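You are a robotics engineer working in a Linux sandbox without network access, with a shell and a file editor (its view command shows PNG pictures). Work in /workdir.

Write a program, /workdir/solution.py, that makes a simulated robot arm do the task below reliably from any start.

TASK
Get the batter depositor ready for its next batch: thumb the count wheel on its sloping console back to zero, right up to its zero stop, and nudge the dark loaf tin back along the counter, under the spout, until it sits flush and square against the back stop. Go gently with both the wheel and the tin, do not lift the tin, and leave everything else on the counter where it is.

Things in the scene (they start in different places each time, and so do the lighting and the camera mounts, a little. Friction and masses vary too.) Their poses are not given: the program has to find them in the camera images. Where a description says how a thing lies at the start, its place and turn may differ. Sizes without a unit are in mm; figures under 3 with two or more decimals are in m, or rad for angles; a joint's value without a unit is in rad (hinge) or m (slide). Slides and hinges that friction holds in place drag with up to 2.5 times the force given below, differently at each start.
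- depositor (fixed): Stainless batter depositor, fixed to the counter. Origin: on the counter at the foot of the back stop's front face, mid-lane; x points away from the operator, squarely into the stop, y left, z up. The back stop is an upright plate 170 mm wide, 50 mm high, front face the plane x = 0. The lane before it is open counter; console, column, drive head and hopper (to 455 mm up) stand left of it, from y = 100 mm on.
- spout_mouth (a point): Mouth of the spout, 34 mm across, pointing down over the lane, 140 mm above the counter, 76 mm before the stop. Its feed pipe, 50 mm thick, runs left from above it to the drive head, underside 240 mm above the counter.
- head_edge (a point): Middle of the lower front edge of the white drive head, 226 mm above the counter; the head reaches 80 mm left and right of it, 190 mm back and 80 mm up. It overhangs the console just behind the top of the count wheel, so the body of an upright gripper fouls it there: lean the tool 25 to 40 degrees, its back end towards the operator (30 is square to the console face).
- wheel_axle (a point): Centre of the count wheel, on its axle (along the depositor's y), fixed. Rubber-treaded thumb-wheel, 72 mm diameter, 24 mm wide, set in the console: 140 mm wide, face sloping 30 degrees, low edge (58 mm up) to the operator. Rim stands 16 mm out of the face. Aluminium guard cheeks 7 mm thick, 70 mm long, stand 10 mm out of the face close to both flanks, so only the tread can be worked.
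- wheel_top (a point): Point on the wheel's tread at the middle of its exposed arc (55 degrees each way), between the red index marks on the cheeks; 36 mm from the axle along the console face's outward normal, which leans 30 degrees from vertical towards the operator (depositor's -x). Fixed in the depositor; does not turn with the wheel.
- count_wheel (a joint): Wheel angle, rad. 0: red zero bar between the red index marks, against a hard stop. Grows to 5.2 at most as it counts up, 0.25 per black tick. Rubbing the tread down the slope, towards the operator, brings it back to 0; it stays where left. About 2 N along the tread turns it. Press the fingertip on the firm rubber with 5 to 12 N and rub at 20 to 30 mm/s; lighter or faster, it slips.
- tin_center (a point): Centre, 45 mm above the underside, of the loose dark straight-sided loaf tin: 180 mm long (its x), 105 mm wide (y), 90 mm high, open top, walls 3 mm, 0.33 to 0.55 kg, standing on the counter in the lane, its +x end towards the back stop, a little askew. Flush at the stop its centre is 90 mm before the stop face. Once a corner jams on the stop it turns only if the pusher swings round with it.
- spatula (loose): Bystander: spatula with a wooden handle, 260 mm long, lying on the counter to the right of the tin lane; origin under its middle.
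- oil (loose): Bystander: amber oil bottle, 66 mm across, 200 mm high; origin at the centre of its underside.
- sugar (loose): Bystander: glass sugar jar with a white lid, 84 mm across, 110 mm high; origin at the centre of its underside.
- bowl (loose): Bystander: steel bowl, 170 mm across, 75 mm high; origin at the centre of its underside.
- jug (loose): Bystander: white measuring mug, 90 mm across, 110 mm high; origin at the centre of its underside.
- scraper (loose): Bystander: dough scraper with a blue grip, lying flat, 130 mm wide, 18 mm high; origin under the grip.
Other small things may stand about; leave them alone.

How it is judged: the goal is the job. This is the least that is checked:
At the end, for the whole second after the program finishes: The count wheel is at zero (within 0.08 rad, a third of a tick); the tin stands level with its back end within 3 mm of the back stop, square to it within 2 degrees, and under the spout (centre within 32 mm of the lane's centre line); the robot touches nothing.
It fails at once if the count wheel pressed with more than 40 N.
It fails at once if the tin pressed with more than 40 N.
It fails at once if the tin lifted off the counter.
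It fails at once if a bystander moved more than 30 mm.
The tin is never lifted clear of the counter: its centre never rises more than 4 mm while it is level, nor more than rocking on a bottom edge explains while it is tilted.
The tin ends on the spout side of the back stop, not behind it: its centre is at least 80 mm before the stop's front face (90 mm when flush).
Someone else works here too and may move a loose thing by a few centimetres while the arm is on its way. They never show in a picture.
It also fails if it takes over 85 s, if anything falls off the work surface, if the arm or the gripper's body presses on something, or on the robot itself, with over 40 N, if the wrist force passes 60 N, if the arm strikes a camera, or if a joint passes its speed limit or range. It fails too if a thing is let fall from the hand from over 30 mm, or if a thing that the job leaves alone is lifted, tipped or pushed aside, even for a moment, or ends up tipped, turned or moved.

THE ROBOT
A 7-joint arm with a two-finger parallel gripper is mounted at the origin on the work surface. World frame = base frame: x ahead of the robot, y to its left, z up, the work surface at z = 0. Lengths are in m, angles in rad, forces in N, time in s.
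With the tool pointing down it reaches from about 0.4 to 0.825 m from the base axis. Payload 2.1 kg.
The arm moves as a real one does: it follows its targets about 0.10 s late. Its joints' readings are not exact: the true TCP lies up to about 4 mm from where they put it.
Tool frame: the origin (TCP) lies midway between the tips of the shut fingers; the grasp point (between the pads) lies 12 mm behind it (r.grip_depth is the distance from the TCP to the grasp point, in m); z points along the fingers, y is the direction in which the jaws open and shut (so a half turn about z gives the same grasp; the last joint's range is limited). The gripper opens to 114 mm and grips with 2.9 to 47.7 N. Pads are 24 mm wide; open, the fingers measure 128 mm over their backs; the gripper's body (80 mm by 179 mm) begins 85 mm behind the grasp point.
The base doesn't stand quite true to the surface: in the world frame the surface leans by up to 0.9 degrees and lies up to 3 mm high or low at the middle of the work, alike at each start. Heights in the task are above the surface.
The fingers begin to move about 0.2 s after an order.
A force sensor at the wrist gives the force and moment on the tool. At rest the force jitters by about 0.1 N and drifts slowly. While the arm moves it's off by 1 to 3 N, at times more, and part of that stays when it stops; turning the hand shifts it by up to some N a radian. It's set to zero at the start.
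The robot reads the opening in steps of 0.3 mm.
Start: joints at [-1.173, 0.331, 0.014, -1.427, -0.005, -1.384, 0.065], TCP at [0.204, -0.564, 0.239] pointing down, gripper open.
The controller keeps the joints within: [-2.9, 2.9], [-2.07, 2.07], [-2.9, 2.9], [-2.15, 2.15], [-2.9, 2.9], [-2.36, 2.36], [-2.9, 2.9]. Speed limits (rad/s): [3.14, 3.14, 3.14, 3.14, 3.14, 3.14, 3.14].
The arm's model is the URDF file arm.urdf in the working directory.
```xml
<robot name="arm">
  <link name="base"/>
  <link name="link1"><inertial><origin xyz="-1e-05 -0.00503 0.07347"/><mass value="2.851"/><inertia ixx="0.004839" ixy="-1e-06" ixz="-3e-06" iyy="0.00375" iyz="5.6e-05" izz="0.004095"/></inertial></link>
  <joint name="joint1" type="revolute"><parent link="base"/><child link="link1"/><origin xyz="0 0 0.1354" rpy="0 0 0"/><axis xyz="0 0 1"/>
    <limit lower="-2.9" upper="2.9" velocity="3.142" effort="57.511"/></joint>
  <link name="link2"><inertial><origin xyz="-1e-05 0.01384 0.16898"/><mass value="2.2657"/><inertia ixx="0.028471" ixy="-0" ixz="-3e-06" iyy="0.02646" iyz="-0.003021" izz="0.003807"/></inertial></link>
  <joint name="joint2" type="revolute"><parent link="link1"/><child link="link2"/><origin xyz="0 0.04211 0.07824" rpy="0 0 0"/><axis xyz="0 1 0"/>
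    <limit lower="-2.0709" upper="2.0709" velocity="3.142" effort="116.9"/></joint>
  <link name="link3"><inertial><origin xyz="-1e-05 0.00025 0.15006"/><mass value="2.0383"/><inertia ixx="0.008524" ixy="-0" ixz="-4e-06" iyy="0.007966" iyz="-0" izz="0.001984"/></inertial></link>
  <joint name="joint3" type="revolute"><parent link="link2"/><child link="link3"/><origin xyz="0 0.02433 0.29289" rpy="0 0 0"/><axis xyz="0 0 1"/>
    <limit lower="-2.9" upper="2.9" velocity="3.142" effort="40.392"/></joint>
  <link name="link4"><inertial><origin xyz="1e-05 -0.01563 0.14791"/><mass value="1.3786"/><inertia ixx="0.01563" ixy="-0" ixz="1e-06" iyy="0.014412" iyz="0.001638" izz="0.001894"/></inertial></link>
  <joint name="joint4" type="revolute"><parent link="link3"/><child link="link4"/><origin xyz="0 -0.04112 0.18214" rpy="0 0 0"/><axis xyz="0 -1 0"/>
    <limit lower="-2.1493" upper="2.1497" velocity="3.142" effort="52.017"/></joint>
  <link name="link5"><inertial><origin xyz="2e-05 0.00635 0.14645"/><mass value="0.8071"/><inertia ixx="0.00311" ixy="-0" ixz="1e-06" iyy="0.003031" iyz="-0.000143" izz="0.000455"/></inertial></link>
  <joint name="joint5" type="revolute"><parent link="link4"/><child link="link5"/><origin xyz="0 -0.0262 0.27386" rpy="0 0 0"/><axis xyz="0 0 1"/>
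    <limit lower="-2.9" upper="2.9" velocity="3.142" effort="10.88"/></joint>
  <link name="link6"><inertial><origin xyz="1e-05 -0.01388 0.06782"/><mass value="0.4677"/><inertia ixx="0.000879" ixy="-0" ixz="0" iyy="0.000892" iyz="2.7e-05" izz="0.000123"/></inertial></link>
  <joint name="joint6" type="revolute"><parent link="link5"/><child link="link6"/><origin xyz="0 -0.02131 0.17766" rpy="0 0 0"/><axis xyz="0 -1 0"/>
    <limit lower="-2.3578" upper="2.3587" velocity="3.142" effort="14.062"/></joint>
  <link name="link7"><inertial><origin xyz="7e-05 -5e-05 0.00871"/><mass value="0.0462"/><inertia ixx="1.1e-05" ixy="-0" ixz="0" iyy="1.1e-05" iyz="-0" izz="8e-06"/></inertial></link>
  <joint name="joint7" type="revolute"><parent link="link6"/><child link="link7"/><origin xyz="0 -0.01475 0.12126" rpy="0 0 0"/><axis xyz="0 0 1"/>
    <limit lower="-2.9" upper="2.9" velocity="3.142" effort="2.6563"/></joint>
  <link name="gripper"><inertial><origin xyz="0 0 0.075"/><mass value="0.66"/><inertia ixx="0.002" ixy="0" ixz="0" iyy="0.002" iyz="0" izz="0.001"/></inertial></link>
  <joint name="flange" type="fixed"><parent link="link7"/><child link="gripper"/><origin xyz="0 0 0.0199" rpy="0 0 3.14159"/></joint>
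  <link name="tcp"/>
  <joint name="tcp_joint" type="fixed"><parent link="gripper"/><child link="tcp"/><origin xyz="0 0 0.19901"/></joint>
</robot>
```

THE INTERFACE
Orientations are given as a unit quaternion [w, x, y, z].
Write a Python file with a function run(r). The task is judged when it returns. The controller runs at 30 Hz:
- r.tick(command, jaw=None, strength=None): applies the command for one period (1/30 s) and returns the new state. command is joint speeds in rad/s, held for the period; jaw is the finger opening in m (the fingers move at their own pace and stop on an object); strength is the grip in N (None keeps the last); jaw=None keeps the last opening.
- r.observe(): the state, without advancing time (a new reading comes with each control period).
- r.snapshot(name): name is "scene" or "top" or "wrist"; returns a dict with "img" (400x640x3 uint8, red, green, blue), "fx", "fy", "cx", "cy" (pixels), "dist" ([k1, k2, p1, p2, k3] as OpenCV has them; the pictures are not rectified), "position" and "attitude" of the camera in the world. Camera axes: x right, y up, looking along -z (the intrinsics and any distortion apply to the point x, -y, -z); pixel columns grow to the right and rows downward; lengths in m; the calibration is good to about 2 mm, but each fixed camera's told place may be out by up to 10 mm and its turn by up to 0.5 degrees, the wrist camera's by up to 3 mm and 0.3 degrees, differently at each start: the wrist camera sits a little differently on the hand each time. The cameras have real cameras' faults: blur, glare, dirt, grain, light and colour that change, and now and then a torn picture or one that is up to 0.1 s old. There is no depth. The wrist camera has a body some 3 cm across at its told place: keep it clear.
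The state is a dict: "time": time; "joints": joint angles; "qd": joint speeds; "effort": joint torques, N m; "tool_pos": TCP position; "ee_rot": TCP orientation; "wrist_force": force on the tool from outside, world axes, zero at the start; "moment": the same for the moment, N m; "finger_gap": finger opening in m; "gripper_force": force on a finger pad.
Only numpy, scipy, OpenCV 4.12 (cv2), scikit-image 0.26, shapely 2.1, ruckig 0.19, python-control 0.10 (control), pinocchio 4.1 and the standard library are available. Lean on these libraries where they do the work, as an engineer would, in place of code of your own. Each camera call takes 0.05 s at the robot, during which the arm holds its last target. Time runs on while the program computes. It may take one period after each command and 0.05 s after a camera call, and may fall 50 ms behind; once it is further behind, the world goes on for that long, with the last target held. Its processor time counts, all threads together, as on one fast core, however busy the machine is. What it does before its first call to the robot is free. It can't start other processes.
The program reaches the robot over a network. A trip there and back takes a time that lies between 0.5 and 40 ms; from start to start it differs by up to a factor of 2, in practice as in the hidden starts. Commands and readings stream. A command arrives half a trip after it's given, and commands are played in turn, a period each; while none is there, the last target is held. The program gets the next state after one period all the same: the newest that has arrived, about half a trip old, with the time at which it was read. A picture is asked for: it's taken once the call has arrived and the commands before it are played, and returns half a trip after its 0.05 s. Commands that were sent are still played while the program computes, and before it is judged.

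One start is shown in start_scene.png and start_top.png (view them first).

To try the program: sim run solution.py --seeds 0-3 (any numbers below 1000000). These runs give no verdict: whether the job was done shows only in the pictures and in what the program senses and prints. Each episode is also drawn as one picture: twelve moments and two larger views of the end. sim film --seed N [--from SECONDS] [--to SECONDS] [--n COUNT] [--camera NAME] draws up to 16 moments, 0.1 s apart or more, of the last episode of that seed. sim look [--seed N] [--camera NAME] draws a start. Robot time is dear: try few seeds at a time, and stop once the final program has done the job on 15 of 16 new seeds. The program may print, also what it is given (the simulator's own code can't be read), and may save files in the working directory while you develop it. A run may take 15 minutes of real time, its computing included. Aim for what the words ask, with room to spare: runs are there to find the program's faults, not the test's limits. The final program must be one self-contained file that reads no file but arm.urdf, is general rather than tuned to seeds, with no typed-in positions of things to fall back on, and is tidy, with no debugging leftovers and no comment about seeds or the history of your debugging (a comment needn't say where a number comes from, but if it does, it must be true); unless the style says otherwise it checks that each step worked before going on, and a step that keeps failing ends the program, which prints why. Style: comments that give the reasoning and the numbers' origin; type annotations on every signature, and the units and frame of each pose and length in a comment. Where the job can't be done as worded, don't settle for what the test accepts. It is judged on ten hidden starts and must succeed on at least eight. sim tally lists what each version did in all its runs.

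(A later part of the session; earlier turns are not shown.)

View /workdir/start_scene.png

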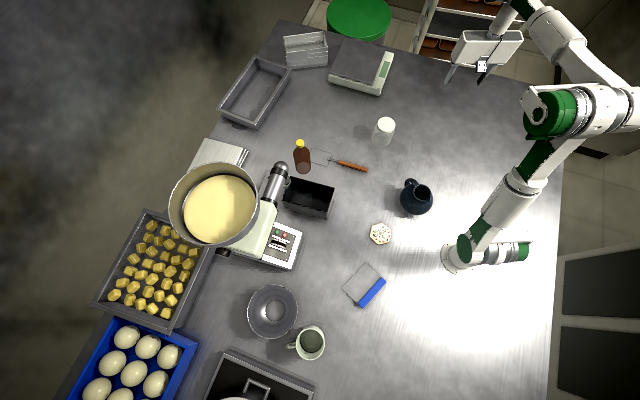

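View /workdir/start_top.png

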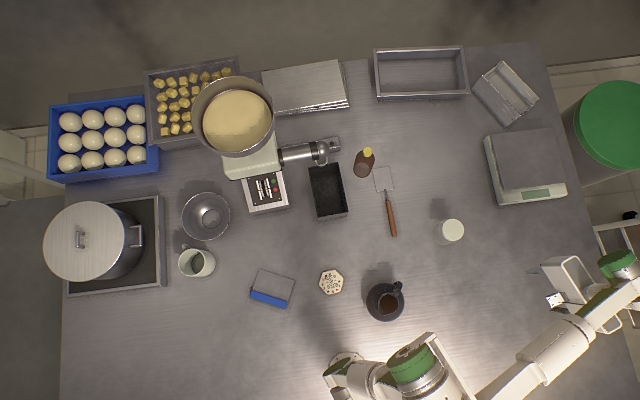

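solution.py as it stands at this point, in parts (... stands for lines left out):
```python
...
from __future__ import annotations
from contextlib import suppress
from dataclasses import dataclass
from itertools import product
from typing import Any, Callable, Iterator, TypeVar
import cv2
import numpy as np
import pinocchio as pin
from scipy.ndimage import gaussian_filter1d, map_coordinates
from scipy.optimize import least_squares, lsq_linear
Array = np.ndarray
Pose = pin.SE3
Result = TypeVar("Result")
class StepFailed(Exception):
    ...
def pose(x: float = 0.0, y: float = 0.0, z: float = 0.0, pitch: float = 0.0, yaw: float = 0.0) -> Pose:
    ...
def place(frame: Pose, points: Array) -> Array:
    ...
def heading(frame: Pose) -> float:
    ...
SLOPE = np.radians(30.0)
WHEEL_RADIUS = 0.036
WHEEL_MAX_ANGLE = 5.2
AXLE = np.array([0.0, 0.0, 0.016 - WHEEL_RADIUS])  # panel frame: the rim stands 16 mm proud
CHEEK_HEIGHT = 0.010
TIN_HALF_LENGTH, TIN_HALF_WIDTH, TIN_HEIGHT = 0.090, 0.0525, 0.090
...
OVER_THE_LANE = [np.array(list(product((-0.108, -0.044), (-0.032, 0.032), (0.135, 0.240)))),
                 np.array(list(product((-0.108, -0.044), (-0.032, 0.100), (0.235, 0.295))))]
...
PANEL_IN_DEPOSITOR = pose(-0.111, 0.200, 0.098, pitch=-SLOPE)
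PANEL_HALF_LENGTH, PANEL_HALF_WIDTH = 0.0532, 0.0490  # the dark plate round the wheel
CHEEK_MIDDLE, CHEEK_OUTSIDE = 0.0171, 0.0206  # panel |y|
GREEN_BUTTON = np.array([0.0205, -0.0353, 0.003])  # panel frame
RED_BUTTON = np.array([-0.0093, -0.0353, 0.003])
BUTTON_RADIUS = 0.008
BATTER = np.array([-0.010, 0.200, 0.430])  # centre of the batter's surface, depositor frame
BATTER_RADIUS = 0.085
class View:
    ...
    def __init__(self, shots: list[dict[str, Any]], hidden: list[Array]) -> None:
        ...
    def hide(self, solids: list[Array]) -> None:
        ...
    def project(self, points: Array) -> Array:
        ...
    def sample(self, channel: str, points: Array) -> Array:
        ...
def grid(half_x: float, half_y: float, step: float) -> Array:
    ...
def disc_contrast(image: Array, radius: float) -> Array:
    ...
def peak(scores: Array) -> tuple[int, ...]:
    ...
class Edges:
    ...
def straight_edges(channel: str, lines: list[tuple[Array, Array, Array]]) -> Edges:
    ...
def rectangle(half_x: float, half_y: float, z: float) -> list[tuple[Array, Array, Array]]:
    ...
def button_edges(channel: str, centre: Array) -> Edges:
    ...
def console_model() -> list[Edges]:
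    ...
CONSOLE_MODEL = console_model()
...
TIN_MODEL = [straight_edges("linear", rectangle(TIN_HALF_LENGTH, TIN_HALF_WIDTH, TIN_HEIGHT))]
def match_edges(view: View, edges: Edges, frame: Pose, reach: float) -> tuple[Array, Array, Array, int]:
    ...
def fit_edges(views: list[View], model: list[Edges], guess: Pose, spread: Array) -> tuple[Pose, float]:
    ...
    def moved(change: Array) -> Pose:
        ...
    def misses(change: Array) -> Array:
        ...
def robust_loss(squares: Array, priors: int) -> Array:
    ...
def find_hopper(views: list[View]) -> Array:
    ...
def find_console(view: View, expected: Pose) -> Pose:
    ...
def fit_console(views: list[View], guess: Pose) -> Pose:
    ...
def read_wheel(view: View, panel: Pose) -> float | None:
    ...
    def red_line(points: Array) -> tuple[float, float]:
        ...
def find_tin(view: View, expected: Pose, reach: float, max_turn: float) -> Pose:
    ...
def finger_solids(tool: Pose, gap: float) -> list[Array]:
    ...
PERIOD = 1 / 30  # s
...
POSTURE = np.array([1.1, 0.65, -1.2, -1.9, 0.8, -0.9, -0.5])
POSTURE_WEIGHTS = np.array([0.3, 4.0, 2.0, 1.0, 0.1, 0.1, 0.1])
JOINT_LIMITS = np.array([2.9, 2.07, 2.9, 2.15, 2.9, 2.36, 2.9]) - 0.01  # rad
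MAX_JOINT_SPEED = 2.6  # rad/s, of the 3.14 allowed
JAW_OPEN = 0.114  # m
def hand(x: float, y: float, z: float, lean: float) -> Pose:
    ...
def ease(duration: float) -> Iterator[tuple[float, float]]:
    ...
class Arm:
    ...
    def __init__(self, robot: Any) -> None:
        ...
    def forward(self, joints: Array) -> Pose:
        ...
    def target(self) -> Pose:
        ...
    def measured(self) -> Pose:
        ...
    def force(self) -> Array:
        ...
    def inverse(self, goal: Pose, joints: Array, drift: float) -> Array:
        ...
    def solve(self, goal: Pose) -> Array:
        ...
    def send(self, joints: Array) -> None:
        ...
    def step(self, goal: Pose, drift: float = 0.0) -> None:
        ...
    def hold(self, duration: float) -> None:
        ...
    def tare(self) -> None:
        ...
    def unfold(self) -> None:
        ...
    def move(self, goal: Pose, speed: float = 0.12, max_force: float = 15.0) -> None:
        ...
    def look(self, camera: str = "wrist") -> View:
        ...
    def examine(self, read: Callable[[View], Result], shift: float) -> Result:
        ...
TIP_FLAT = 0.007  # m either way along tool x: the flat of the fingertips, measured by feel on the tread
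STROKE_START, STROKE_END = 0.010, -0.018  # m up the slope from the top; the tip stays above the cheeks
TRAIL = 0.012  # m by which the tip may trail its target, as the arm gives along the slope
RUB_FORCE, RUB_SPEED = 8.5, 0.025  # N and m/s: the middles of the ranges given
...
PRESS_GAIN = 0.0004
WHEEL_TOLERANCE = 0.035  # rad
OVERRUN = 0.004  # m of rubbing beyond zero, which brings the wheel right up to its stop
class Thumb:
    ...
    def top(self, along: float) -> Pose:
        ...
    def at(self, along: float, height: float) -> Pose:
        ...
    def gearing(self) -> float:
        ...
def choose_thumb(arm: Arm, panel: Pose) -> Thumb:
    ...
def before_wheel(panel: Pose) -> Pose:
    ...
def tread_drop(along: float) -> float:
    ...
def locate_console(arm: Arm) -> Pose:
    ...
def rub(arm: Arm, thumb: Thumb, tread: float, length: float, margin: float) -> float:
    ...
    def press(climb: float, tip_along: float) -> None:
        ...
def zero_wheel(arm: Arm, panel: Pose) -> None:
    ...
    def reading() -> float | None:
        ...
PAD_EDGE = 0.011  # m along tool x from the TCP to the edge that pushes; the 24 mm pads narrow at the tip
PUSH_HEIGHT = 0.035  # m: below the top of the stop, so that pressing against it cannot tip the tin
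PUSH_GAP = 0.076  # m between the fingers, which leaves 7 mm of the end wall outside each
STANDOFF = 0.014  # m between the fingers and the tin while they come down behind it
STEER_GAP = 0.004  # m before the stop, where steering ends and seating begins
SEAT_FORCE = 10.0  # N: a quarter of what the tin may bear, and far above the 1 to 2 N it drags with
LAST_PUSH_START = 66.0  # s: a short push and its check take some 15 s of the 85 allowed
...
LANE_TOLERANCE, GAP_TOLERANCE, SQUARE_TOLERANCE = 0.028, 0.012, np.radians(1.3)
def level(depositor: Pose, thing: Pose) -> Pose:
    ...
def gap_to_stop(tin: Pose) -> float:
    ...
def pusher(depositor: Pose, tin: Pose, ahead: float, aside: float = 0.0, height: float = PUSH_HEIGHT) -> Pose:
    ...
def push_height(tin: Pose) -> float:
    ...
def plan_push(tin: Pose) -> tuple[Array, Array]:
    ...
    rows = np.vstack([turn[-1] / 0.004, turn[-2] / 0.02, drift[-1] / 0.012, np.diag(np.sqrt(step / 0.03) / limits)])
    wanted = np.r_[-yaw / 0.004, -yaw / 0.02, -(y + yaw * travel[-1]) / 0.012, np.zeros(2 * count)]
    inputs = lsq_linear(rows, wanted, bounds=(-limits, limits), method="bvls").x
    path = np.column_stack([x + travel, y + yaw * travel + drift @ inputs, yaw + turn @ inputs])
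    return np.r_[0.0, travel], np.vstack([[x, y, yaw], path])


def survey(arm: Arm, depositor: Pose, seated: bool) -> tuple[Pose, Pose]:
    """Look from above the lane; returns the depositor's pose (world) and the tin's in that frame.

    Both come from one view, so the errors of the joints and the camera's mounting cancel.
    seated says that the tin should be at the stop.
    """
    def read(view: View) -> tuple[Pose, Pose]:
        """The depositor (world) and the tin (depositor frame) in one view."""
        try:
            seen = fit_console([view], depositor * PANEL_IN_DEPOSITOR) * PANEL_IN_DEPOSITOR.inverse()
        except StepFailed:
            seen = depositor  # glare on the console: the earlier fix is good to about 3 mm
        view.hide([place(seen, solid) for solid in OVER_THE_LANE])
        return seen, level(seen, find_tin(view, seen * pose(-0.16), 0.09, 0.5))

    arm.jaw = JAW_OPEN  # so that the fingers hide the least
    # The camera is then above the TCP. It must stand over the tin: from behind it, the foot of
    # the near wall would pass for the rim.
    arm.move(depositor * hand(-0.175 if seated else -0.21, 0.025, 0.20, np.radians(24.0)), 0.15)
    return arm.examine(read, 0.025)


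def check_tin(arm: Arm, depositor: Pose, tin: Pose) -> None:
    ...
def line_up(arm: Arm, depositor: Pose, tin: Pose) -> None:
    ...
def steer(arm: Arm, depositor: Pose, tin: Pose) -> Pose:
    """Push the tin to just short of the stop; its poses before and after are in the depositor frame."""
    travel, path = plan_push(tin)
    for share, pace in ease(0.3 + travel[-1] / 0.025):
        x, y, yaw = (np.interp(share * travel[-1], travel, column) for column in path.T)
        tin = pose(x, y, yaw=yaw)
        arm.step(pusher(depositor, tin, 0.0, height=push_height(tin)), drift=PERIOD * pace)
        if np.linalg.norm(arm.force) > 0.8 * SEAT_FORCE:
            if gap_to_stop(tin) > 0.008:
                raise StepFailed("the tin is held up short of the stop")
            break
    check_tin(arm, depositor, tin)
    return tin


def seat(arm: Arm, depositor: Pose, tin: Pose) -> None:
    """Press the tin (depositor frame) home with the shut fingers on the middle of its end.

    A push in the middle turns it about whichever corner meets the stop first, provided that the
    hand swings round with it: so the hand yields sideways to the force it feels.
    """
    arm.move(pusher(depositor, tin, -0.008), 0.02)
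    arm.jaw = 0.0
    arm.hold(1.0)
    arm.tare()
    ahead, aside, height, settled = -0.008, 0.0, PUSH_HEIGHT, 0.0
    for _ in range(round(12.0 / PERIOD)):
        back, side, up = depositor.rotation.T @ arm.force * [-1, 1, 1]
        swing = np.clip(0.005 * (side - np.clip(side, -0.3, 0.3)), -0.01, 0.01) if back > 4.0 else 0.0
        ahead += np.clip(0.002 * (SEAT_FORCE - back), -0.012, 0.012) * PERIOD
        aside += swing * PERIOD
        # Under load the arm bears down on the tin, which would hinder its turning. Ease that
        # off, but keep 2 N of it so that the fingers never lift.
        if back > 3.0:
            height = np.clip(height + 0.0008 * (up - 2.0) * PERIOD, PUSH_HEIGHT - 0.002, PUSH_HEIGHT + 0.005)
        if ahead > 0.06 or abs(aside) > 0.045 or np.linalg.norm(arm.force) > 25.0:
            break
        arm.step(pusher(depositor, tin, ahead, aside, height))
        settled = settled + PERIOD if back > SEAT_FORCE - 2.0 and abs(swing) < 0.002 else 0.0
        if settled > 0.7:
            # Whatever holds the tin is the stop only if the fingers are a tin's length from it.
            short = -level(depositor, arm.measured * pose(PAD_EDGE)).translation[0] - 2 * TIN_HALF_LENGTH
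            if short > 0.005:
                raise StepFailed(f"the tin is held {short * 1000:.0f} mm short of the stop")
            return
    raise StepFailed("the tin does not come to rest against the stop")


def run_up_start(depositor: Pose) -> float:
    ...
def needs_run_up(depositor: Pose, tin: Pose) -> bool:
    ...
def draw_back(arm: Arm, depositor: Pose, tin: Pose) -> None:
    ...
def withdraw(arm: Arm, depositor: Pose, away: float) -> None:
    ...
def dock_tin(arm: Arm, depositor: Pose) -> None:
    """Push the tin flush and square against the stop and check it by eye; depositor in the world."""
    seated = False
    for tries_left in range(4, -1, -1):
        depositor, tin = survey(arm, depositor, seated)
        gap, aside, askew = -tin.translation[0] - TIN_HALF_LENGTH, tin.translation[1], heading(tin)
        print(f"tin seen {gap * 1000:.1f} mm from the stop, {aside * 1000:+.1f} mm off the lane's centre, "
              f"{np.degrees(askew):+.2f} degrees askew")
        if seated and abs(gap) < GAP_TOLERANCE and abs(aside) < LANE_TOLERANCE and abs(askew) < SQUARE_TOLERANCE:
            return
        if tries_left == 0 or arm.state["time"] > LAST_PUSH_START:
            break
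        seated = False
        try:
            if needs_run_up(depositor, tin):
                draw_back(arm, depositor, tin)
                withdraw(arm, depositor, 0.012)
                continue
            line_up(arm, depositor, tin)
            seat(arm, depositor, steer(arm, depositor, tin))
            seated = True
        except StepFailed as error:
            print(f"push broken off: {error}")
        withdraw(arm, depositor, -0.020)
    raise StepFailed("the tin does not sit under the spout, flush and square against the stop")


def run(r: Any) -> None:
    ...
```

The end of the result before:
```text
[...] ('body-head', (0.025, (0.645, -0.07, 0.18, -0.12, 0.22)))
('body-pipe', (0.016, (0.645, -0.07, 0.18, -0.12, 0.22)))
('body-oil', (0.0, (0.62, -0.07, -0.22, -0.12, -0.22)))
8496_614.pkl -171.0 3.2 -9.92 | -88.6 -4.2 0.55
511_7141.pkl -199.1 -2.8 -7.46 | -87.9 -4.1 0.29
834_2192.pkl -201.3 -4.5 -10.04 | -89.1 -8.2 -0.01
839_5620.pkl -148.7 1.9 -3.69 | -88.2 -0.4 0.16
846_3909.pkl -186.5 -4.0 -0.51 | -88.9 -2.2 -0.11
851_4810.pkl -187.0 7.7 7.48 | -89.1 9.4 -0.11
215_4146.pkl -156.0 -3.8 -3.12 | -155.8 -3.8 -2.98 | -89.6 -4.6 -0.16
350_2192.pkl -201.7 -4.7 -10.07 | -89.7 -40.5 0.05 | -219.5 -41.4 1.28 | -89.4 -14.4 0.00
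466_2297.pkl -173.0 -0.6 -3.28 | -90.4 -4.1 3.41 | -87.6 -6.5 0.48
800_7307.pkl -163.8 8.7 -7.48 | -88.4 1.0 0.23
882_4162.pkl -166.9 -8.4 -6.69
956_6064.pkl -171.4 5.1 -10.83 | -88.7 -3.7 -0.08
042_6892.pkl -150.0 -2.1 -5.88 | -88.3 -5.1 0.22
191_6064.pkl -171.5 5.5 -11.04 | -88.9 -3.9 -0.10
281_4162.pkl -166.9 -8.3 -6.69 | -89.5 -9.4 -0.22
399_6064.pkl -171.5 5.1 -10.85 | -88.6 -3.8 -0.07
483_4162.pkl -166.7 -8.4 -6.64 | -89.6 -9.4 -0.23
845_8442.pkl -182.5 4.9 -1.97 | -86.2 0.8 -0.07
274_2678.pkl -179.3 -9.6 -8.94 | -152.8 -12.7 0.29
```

```bash
cd /workdir; python - <<'E'
def rep(s,a,b):
    assert s.count(a)==1,(a,s.count(a));return s.replace(a,b)
s=open('solution.py').read()
s=rep(s,"depositor: Pose, seated: bool)","depositor: Pose, seated: Pose | None)")
s=rep(s,"    seated says that the tin should be at the stop.","    seated is the tin's pose as felt at the stop (depositor frame), if it has just been pressed home.")
s=rep(s,'''        view.hide([place(seen, solid) for solid in OVER_THE_LANE])
        return seen, level(seen, find_tin(view, seen * pose(-0.16), 0.09, 0.5))
''','''        if seated is None:
            return seen, level(seen, find_tin(view, seen * pose(-0.16), 0.09, 0.5))
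        view.hide([place(seen, solid) for solid in OVER_THE_LANE])  # the pipe would pass for the far rim
        return seen, level(seen, find_tin(view, seen * seated, 0.03, 0.2))
''')
s=rep(s,"-0.175 if seated else -0.21","-0.21 if seated is None else -0.175")
s=rep(s,"def seat(arm: Arm, depositor: Pose, tin: Pose) -> None:","def seat(arm: Arm, depositor: Pose, tin: Pose) -> Pose:")
s=rep(s,"to the force it feels.\n","to the force it feels.\n    Returns the tin's pose as felt (depositor frame).\n")
s=rep(s,'''            short = -level(depositor, arm.measured * pose(PAD_EDGE)).translation[0] - 2 * TIN_HALF_LENGTH
''','''            x, y, _ = level(depositor, arm.measured * pose(PAD_EDGE)).translation
            short = -x - 2 * TIN_HALF_LENGTH
''')
s=rep(s,'''short of the stop")
            return
''','''short of the stop")
            return pose(-TIN_HALF_LENGTH, y)
''')
s=rep(s,"    seated = False\n    for","    seated = None\n    for");s=rep(s,"        seated = False\n","        seated = None\n")
s=rep(s,"        if seated and abs(gap) < GAP_TOLERANCE and abs(aside) < LANE_TOLERANCE and abs(askew) < SQUARE_TOLERANCE:","        in_place = abs(gap) < GAP_TOLERANCE and abs(aside) < LANE_TOLERANCE and abs(askew) < SQUARE_TOLERANCE\n        if seated is not None and in_place:")
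s=rep(s,"            seat(arm, depositor, steer(arm, depositor, tin))\n            seated = True\n","            seated = seat(arm, depositor, steer(arm, depositor, tin))\n")
open('solution.py','w').write(s)
E
awk 'length>120' solution.py; for s in 205 25; do sim run solution.py --seeds $s | grep -v drawn; done; (cat solution.py dev/fC.py) > dev/expC.py; sim run dev/expC.py --seeds 10| grep -v drawn
```

```text
seed 205: ran (39.23 s, 0.13 s of it while the program computed)
  peaks (forces smoothed over 0.04 s; joint_speed as a share of its limit): {'wrist_N': 13.58, 'joint_speed': 0.57}
  printed:
    wheel at -0.002 rad after 2 strokes
    tin seen 90.3 mm from the stop, -9.9 mm off the lane's centre, -9.02 degrees askew
    tin seen -0.9 mm from the stop, -12.1 mm off the lane's centre, +0.33 degrees askew
    done: the wheel is at zero and the tin is against the stop
1 run
seed 25: ran (41.78 s, 0.16 s of it while the program computed)
  peaks (forces smoothed over 0.04 s; joint_speed as a share of its limit): {'wrist_N': 11.66, 'joint_speed': 0.57}
  printed:
    wheel at +0.000 rad after 3 strokes
    tin seen 74.2 mm from the stop, +8.8 mm off the lane's centre, -7.57 degrees askew
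    tin seen -5.3 mm from the stop, +1.2 mm off the lane's centre, +0.47 degrees askew
    done: the wheel is at zero and the tin is against the stop
1 run
seed 10: ran (49.76 s, 0.21 s of it while the program computed)
  peaks (forces smoothed over 0.04 s; joint_speed as a share of its limit): {'wrist_N': 11.11, 'joint_speed': 0.57}
  printed:
    wheel at +0.002 rad after 5 strokes
    tin seen 83.0 mm from the stop, -0.6 mm off the lane's centre, -3.21 degrees askew
    tin seen -1.9 mm from the stop, -5.8 mm off the lane's centre, +0.37 degrees askew
    done: the wheel is at zero and the tin is against the stop
1 run
```

```bash
cd /workdir; sim run solution.py --seeds 300-307 | grep -v -E "drawn|printed:"
```

```text
seed 300: ran (43.5 s, 0.12 s of it while the program computed)
  peaks (forces smoothed over 0.04 s; joint_speed as a share of its limit): {'wrist_N': 11.97, 'joint_speed': 0.57}
    wheel at +0.002 rad after 3 strokes
    tin seen 113.1 mm from the stop, -11.5 mm off the lane's centre, -8.64 degrees askew
    tin seen -0.8 mm from the stop, -11.3 mm off the lane's centre, +0.08 degrees askew
    done: the wheel is at zero and the tin is against the stop
seed 301: ran (46.26 s, 0.12 s of it while the program computed)
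  peaks (forces smoothed over 0.04 s; joint_speed as a share of its limit): {'wrist_N': 11.36, 'joint_speed': 0.57}
    wheel at +0.003 rad after 4 strokes
    tin seen 93.4 mm from the stop, -8.3 mm off the lane's centre, +8.85 degrees askew
    tin seen -3.8 mm from the stop, +1.1 mm off the lane's centre, +0.17 degrees askew
    done: the wheel is at zero and the tin is against the stop
seed 302: ran (51.81 s, 0.07 s of it while the program computed)
  peaks (forces smoothed over 0.04 s; joint_speed as a share of its limit): {'wrist_N': 11.79, 'joint_speed': 0.57}
    wheel at -0.002 rad after 5 strokes
    tin seen 73.5 mm from the stop, -10.9 mm off the lane's centre, +8.67 degrees askew
    tin seen -0.7 mm from the stop, -2.4 mm off the lane's centre, -0.11 degrees askew
    done: the wheel is at zero and the tin is against the stop
seed 303: ran (46.07 s, 0.15 s of it while the program computed)
  peaks (forces smoothed over 0.04 s; joint_speed as a share of its limit): {'wrist_N': 10.77, 'joint_speed': 0.57}
    wheel at +0.001 rad after 4 strokes
    tin seen 70.0 mm from the stop, -10.5 mm off the lane's centre, +7.23 degrees askew
    tin seen -3.9 mm from the stop, -2.4 mm off the lane's centre, -0.16 degrees askew
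    done: the wheel is at zero and the tin is against the stop
seed 304: ran (41.47 s, 0.07 s of it while the program computed)
  peaks (forces smoothed over 0.04 s; joint_speed as a share of its limit): {'wrist_N': 11.77, 'joint_speed': 0.57}
    wheel at +0.000 rad after 3 strokes
    tin seen 102.7 mm from the stop, +4.4 mm off the lane's centre, -11.40 degrees askew
    tin seen 0.1 mm from the stop, -5.5 mm off the lane's centre, -0.09 degrees askew
    done: the wheel is at zero and the tin is against the stop
seed 305: ran (42.81 s, 0.18 s of it while the program computed)
  peaks (forces smoothed over 0.04 s; joint_speed as a share of its limit): {'wrist_N': 11.99, 'joint_speed': 0.57}
    wheel at +0.002 rad after 3 strokes
    tin seen 94.2 mm from the stop, +8.5 mm off the lane's centre, +4.60 degrees askew
    tin seen -1.2 mm from the stop, +7.5 mm off the lane's centre, -0.01 degrees askew
    done: the wheel is at zero and the tin is against the stop
seed 306: ran (42.33 s, 0.09 s of it while the program computed)
  peaks (forces smoothed over 0.04 s; joint_speed as a share of its limit): {'wrist_N': 10.9, 'joint_speed': 0.57}
    wheel at +0.007 rad after 3 strokes
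    tin seen 91.6 mm from the stop, -4.9 mm off the lane's centre, -6.87 degrees askew
    tin seen -0.3 mm from the stop, -7.9 mm off the lane's centre, -0.05 degrees askew
    done: the wheel is at zero and the tin is against the stop
seed 307: ran (46.78 s, 0.1 s of it while the program computed)
  peaks (forces smoothed over 0.04 s; joint_speed as a share of its limit): {'wrist_N': 12.57, 'joint_speed': 0.57}
    wheel at +0.005 rad after 4 strokes
    tin seen 101.1 mm from the stop, -10.2 mm off the lane's centre, +7.73 degrees askew
    tin seen -0.1 mm from the stop, -0.2 mm off the lane's centre, -0.15 degrees askew
    done: the wheel is at zero and the tin is against the stop
8 run
```

```bash
cd /workdir; sim run solution.py --seeds 308-315 | grep -v -E "drawn|printed:"; python - <<'E'
import cv2,glob,numpy as np
ims=[]
for s in range(300,316):
    im=cv2.imread(glob.glob(f'/workdir/pics/film_*_{s}.png')[0])[675:,:600]
    ims.append(cv2.resize(im,(480,364)))
cv2.imwrite('/tmp/a.png',np.vstack([np.hstack(ims[i:i+4]) for i in range(0,16,4)]))
E
sim tally | tail -4; sim tally solution.py | tail -3
```

View /tmp/a.png

```text
seed 308: ran (47.33 s, 0.28 s of it while the program computed)
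  peaks (forces smoothed over 0.04 s; joint_speed as a share of its limit): {'wrist_N': 11.94, 'joint_speed': 0.57}
    wheel at +0.000 rad after 4 strokes
    tin seen 101.0 mm from the stop, -12.2 mm off the lane's centre, +5.49 degrees askew
    tin seen 0.6 mm from the stop, -5.0 mm off the lane's centre, -0.19 degrees askew
    done: the wheel is at zero and the tin is against the stop
seed 309: ran (40.43 s, 0.1 s of it while the program computed)
  peaks (forces smoothed over 0.04 s; joint_speed as a share of its limit): {'wrist_N': 10.83, 'joint_speed': 0.57}
    wheel at -0.004 rad after 3 strokes
    tin seen 64.2 mm from the stop, +6.5 mm off the lane's centre, -7.74 degrees askew
    tin seen -1.6 mm from the stop, -1.2 mm off the lane's centre, +0.14 degrees askew
    done: the wheel is at zero and the tin is against the stop
seed 310: ran (47.45 s, 0.19 s of it while the program computed)
  peaks (forces smoothed over 0.04 s; joint_speed as a share of its limit): {'wrist_N': 10.8, 'joint_speed': 0.57}
    wheel at -0.002 rad after 4 strokes
    tin seen 100.7 mm from the stop, -6.7 mm off the lane's centre, +3.97 degrees askew
    tin seen -0.0 mm from the stop, -1.9 mm off the lane's centre, -0.23 degrees askew
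    done: the wheel is at zero and the tin is against the stop
seed 311: ran (50.6 s, 0.11 s of it while the program computed)
  peaks (forces smoothed over 0.04 s; joint_speed as a share of its limit): {'wrist_N': 11.82, 'joint_speed': 0.57}
    wheel at +0.002 rad after 5 strokes
    tin seen 104.9 mm from the stop, +5.7 mm off the lane's centre, -9.39 degrees askew
    tin seen -4.5 mm from the stop, -4.7 mm off the lane's centre, +0.13 degrees askew
    done: the wheel is at zero and the tin is against the stop
seed 312: ran (42.48 s, 0.23 s of it while the program computed)
  peaks (forces smoothed over 0.04 s; joint_speed as a share of its limit): {'wrist_N': 12.95, 'joint_speed': 0.57}
    wheel at +0.002 rad after 3 strokes
    tin seen 75.2 mm from the stop, +4.6 mm off the lane's centre, +7.88 degrees askew
    tin seen -0.3 mm from the stop, +6.9 mm off the lane's centre, -0.19 degrees askew
    done: the wheel is at zero and the tin is against the stop
seed 313: ran (50.18 s, 0.12 s of it while the program computed)
  peaks (forces smoothed over 0.04 s; joint_speed as a share of its limit): {'wrist_N': 11.96, 'joint_speed': 0.57}
    wheel at +0.000 rad after 5 strokes
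    tin seen 80.7 mm from the stop, -5.0 mm off the lane's centre, +4.12 degrees askew
    tin seen -0.1 mm from the stop, -0.7 mm off the lane's centre, -0.22 degrees askew
    done: the wheel is at zero and the tin is against the stop
seed 314: ran (44.73 s, 0.15 s of it while the program computed)
  peaks (forces smoothed over 0.04 s; joint_speed as a share of its limit): {'wrist_N': 11.12, 'joint_speed': 0.57}
    wheel at +0.002 rad after 3 strokes
    tin seen 106.5 mm from the stop, -8.7 mm off the lane's centre, -4.79 degrees askew
    tin seen -0.9 mm from the stop, -6.3 mm off the lane's centre, +1.00 degrees askew
    done: the wheel is at zero and the tin is against the stop
seed 315: ran (43.63 s, 0.21 s of it while the program computed)
  peaks (forces smoothed over 0.04 s; joint_speed as a share of its limit): {'wrist_N': 10.41, 'joint_speed': 0.57}
    wheel at +0.002 rad after 3 strokes
    tin seen 83.6 mm from the stop, -9.8 mm off the lane's centre, +1.53 degrees askew
    tin seen 0.1 mm from the stop, -6.0 mm off the lane's centre, -0.18 degrees askew
    done: the wheel is at zero and the tin is against the stop
8 run
version 15, solution.py: 9 runs, on seeds 104,200-207; peak wrist force 16 N, highest fall 0 mm, largest shift of a thing to be left alone 0 mm
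version 16, dev/exp.py: 1 runs, on seeds 205; peak wrist force 16 N, highest fall 0 mm, largest shift of a thing to be left alone 0 mm
version 17, solution.py as it stands: 18 runs, on seeds 25,205,300-315; peak wrist force 14 N, highest fall 0 mm, largest shift of a thing to be left alone 0 mm
version 18, dev/expC.py: 1 runs, on seeds 10; peak wrist force 11 N, highest fall 0 mm, largest shift of a thing to be left alone 0 mm
version 16, dev/exp.py: 1 runs, on seeds 205; peak wrist force 16 N, highest fall 0 mm, largest shift of a thing to be left alone 0 mm
version 17, solution.py as it stands: 18 runs, on seeds 25,205,300-315; peak wrist force 14 N, highest fall 0 mm, largest shift of a thing to be left alone 0 mm
version 18, dev/expC.py: 1 runs, on seeds 10; peak wrist force 11 N, highest fall 0 mm, largest shift of a thing to be left alone 0 mm
```

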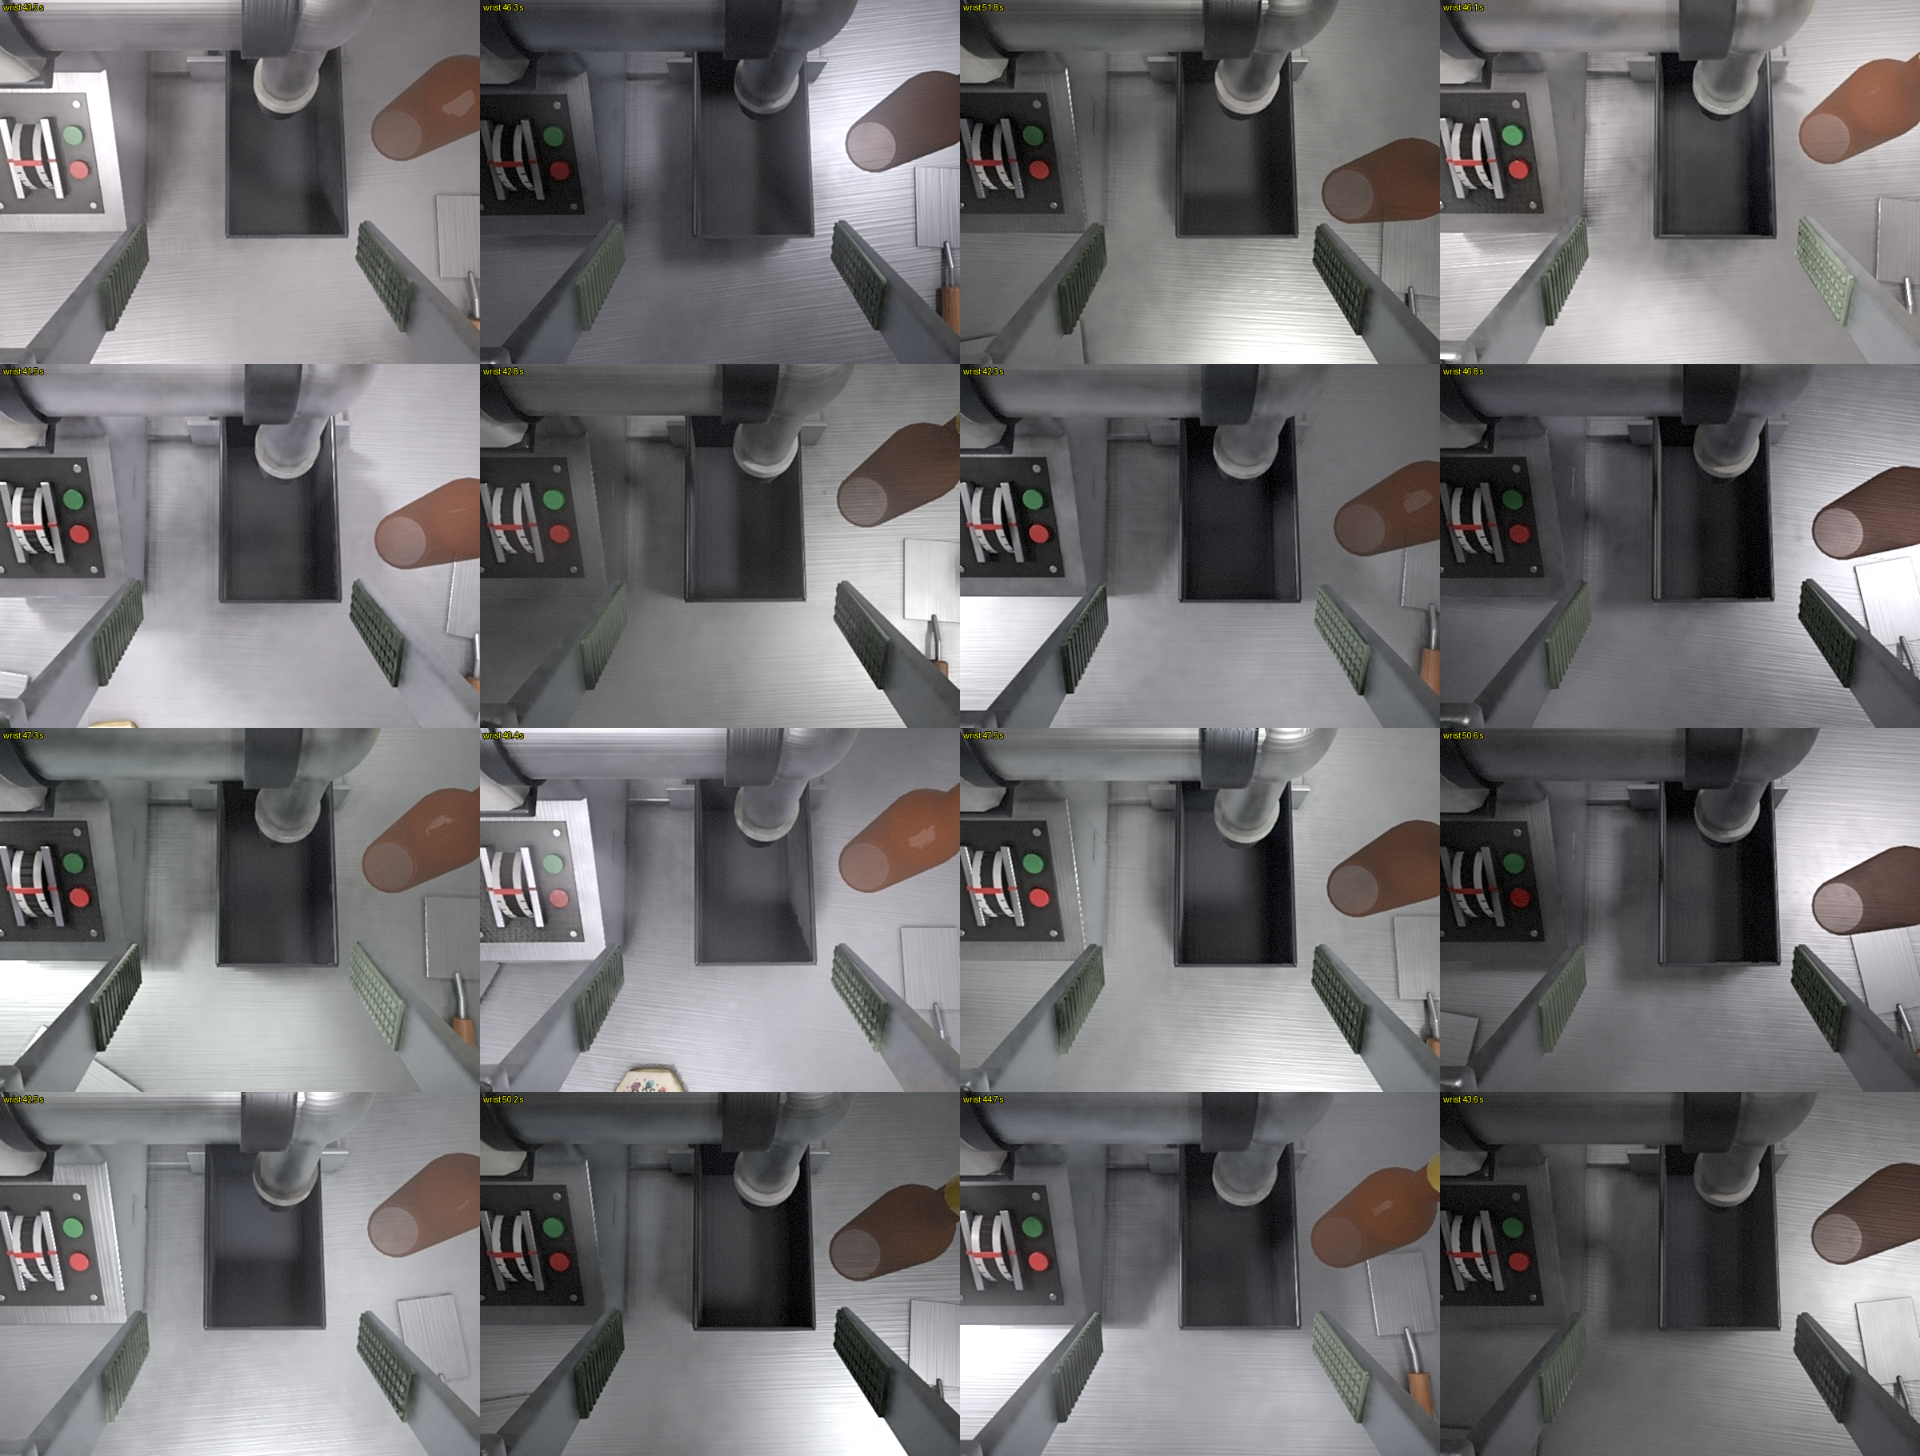

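```bash
cd /workdir; sim tally | cut -c1-200; grep -n -i -E "dbg|seed|debug|pickle|open\(" solution.py; python - <<'E'
import ast
t=ast.parse(open('/workdir/solution.py').read())
print([f.name for f in ast.walk(t) if isinstance(f,ast.FunctionDef) and (f.returns is None or any(a.annotation is None and a.arg!='self' for a in f.args.args))])
E
wc -l solution.py
```

```text
versions 1-6: 12 runs
version 7, dev/expB.py: 1 runs, on seeds 5; peak wrist force 11 N, highest fall 0 mm, largest shift of a thing to be left alone 0 mm
version 8, dev/expC.py: 1 runs, on seeds 10; peak wrist force 12 N, highest fall 0 mm, largest shift of a thing to be left alone 0 mm
version 9, dev/cap2.py: 8 runs, on seeds 11,19,25,29-30,35,37-38; peak wrist force 0 N, highest fall 0 mm, largest shift of a thing to be left alone 0 mm
version 10, dev/exp.py: 4 runs, on seeds 11,25,37,39; peak wrist force 15 N, highest fall 0 mm, largest shift of a thing to be left alone 0 mm
version 11, dev/exp.py: 2 runs, on seeds 11,37; peak wrist force 14 N, highest fall 0 mm, largest shift of a thing to be left alone 0 mm
version 12, dev/exp.py: 2 runs, on seeds 11,37; peak wrist force 14 N, highest fall 0 mm, largest shift of a thing to be left alone 0 mm
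version 13, solution.py: 8 runs, on seeds 100-107; peak wrist force 13 N, highest fall 0 mm, largest shift of a thing to be left alone 0 mm
version 14, dev/exp.py: 1 runs, on seeds 104; peak wrist force 10 N, highest fall 0 mm, largest shift of a thing to be left alone 0 mm
version 15, solution.py: 9 runs, on seeds 104,200-207; peak wrist force 16 N, highest fall 0 mm, largest shift of a thing to be left alone 0 mm
version 16, dev/exp.py: 1 runs, on seeds 205; peak wrist force 16 N, highest fall 0 mm, largest shift of a thing to be left alone 0 mm
version 17, solution.py as it stands: 18 runs, on seeds 25,205,300-315; peak wrist force 14 N, highest fall 0 mm, largest shift of a thing to be left alone 0 mm
version 18, dev/expC.py: 1 runs, on seeds 10; peak wrist force 11 N, highest fall 0 mm, largest shift of a thing to be left alone 0 mm
[]
896 solution.py
```

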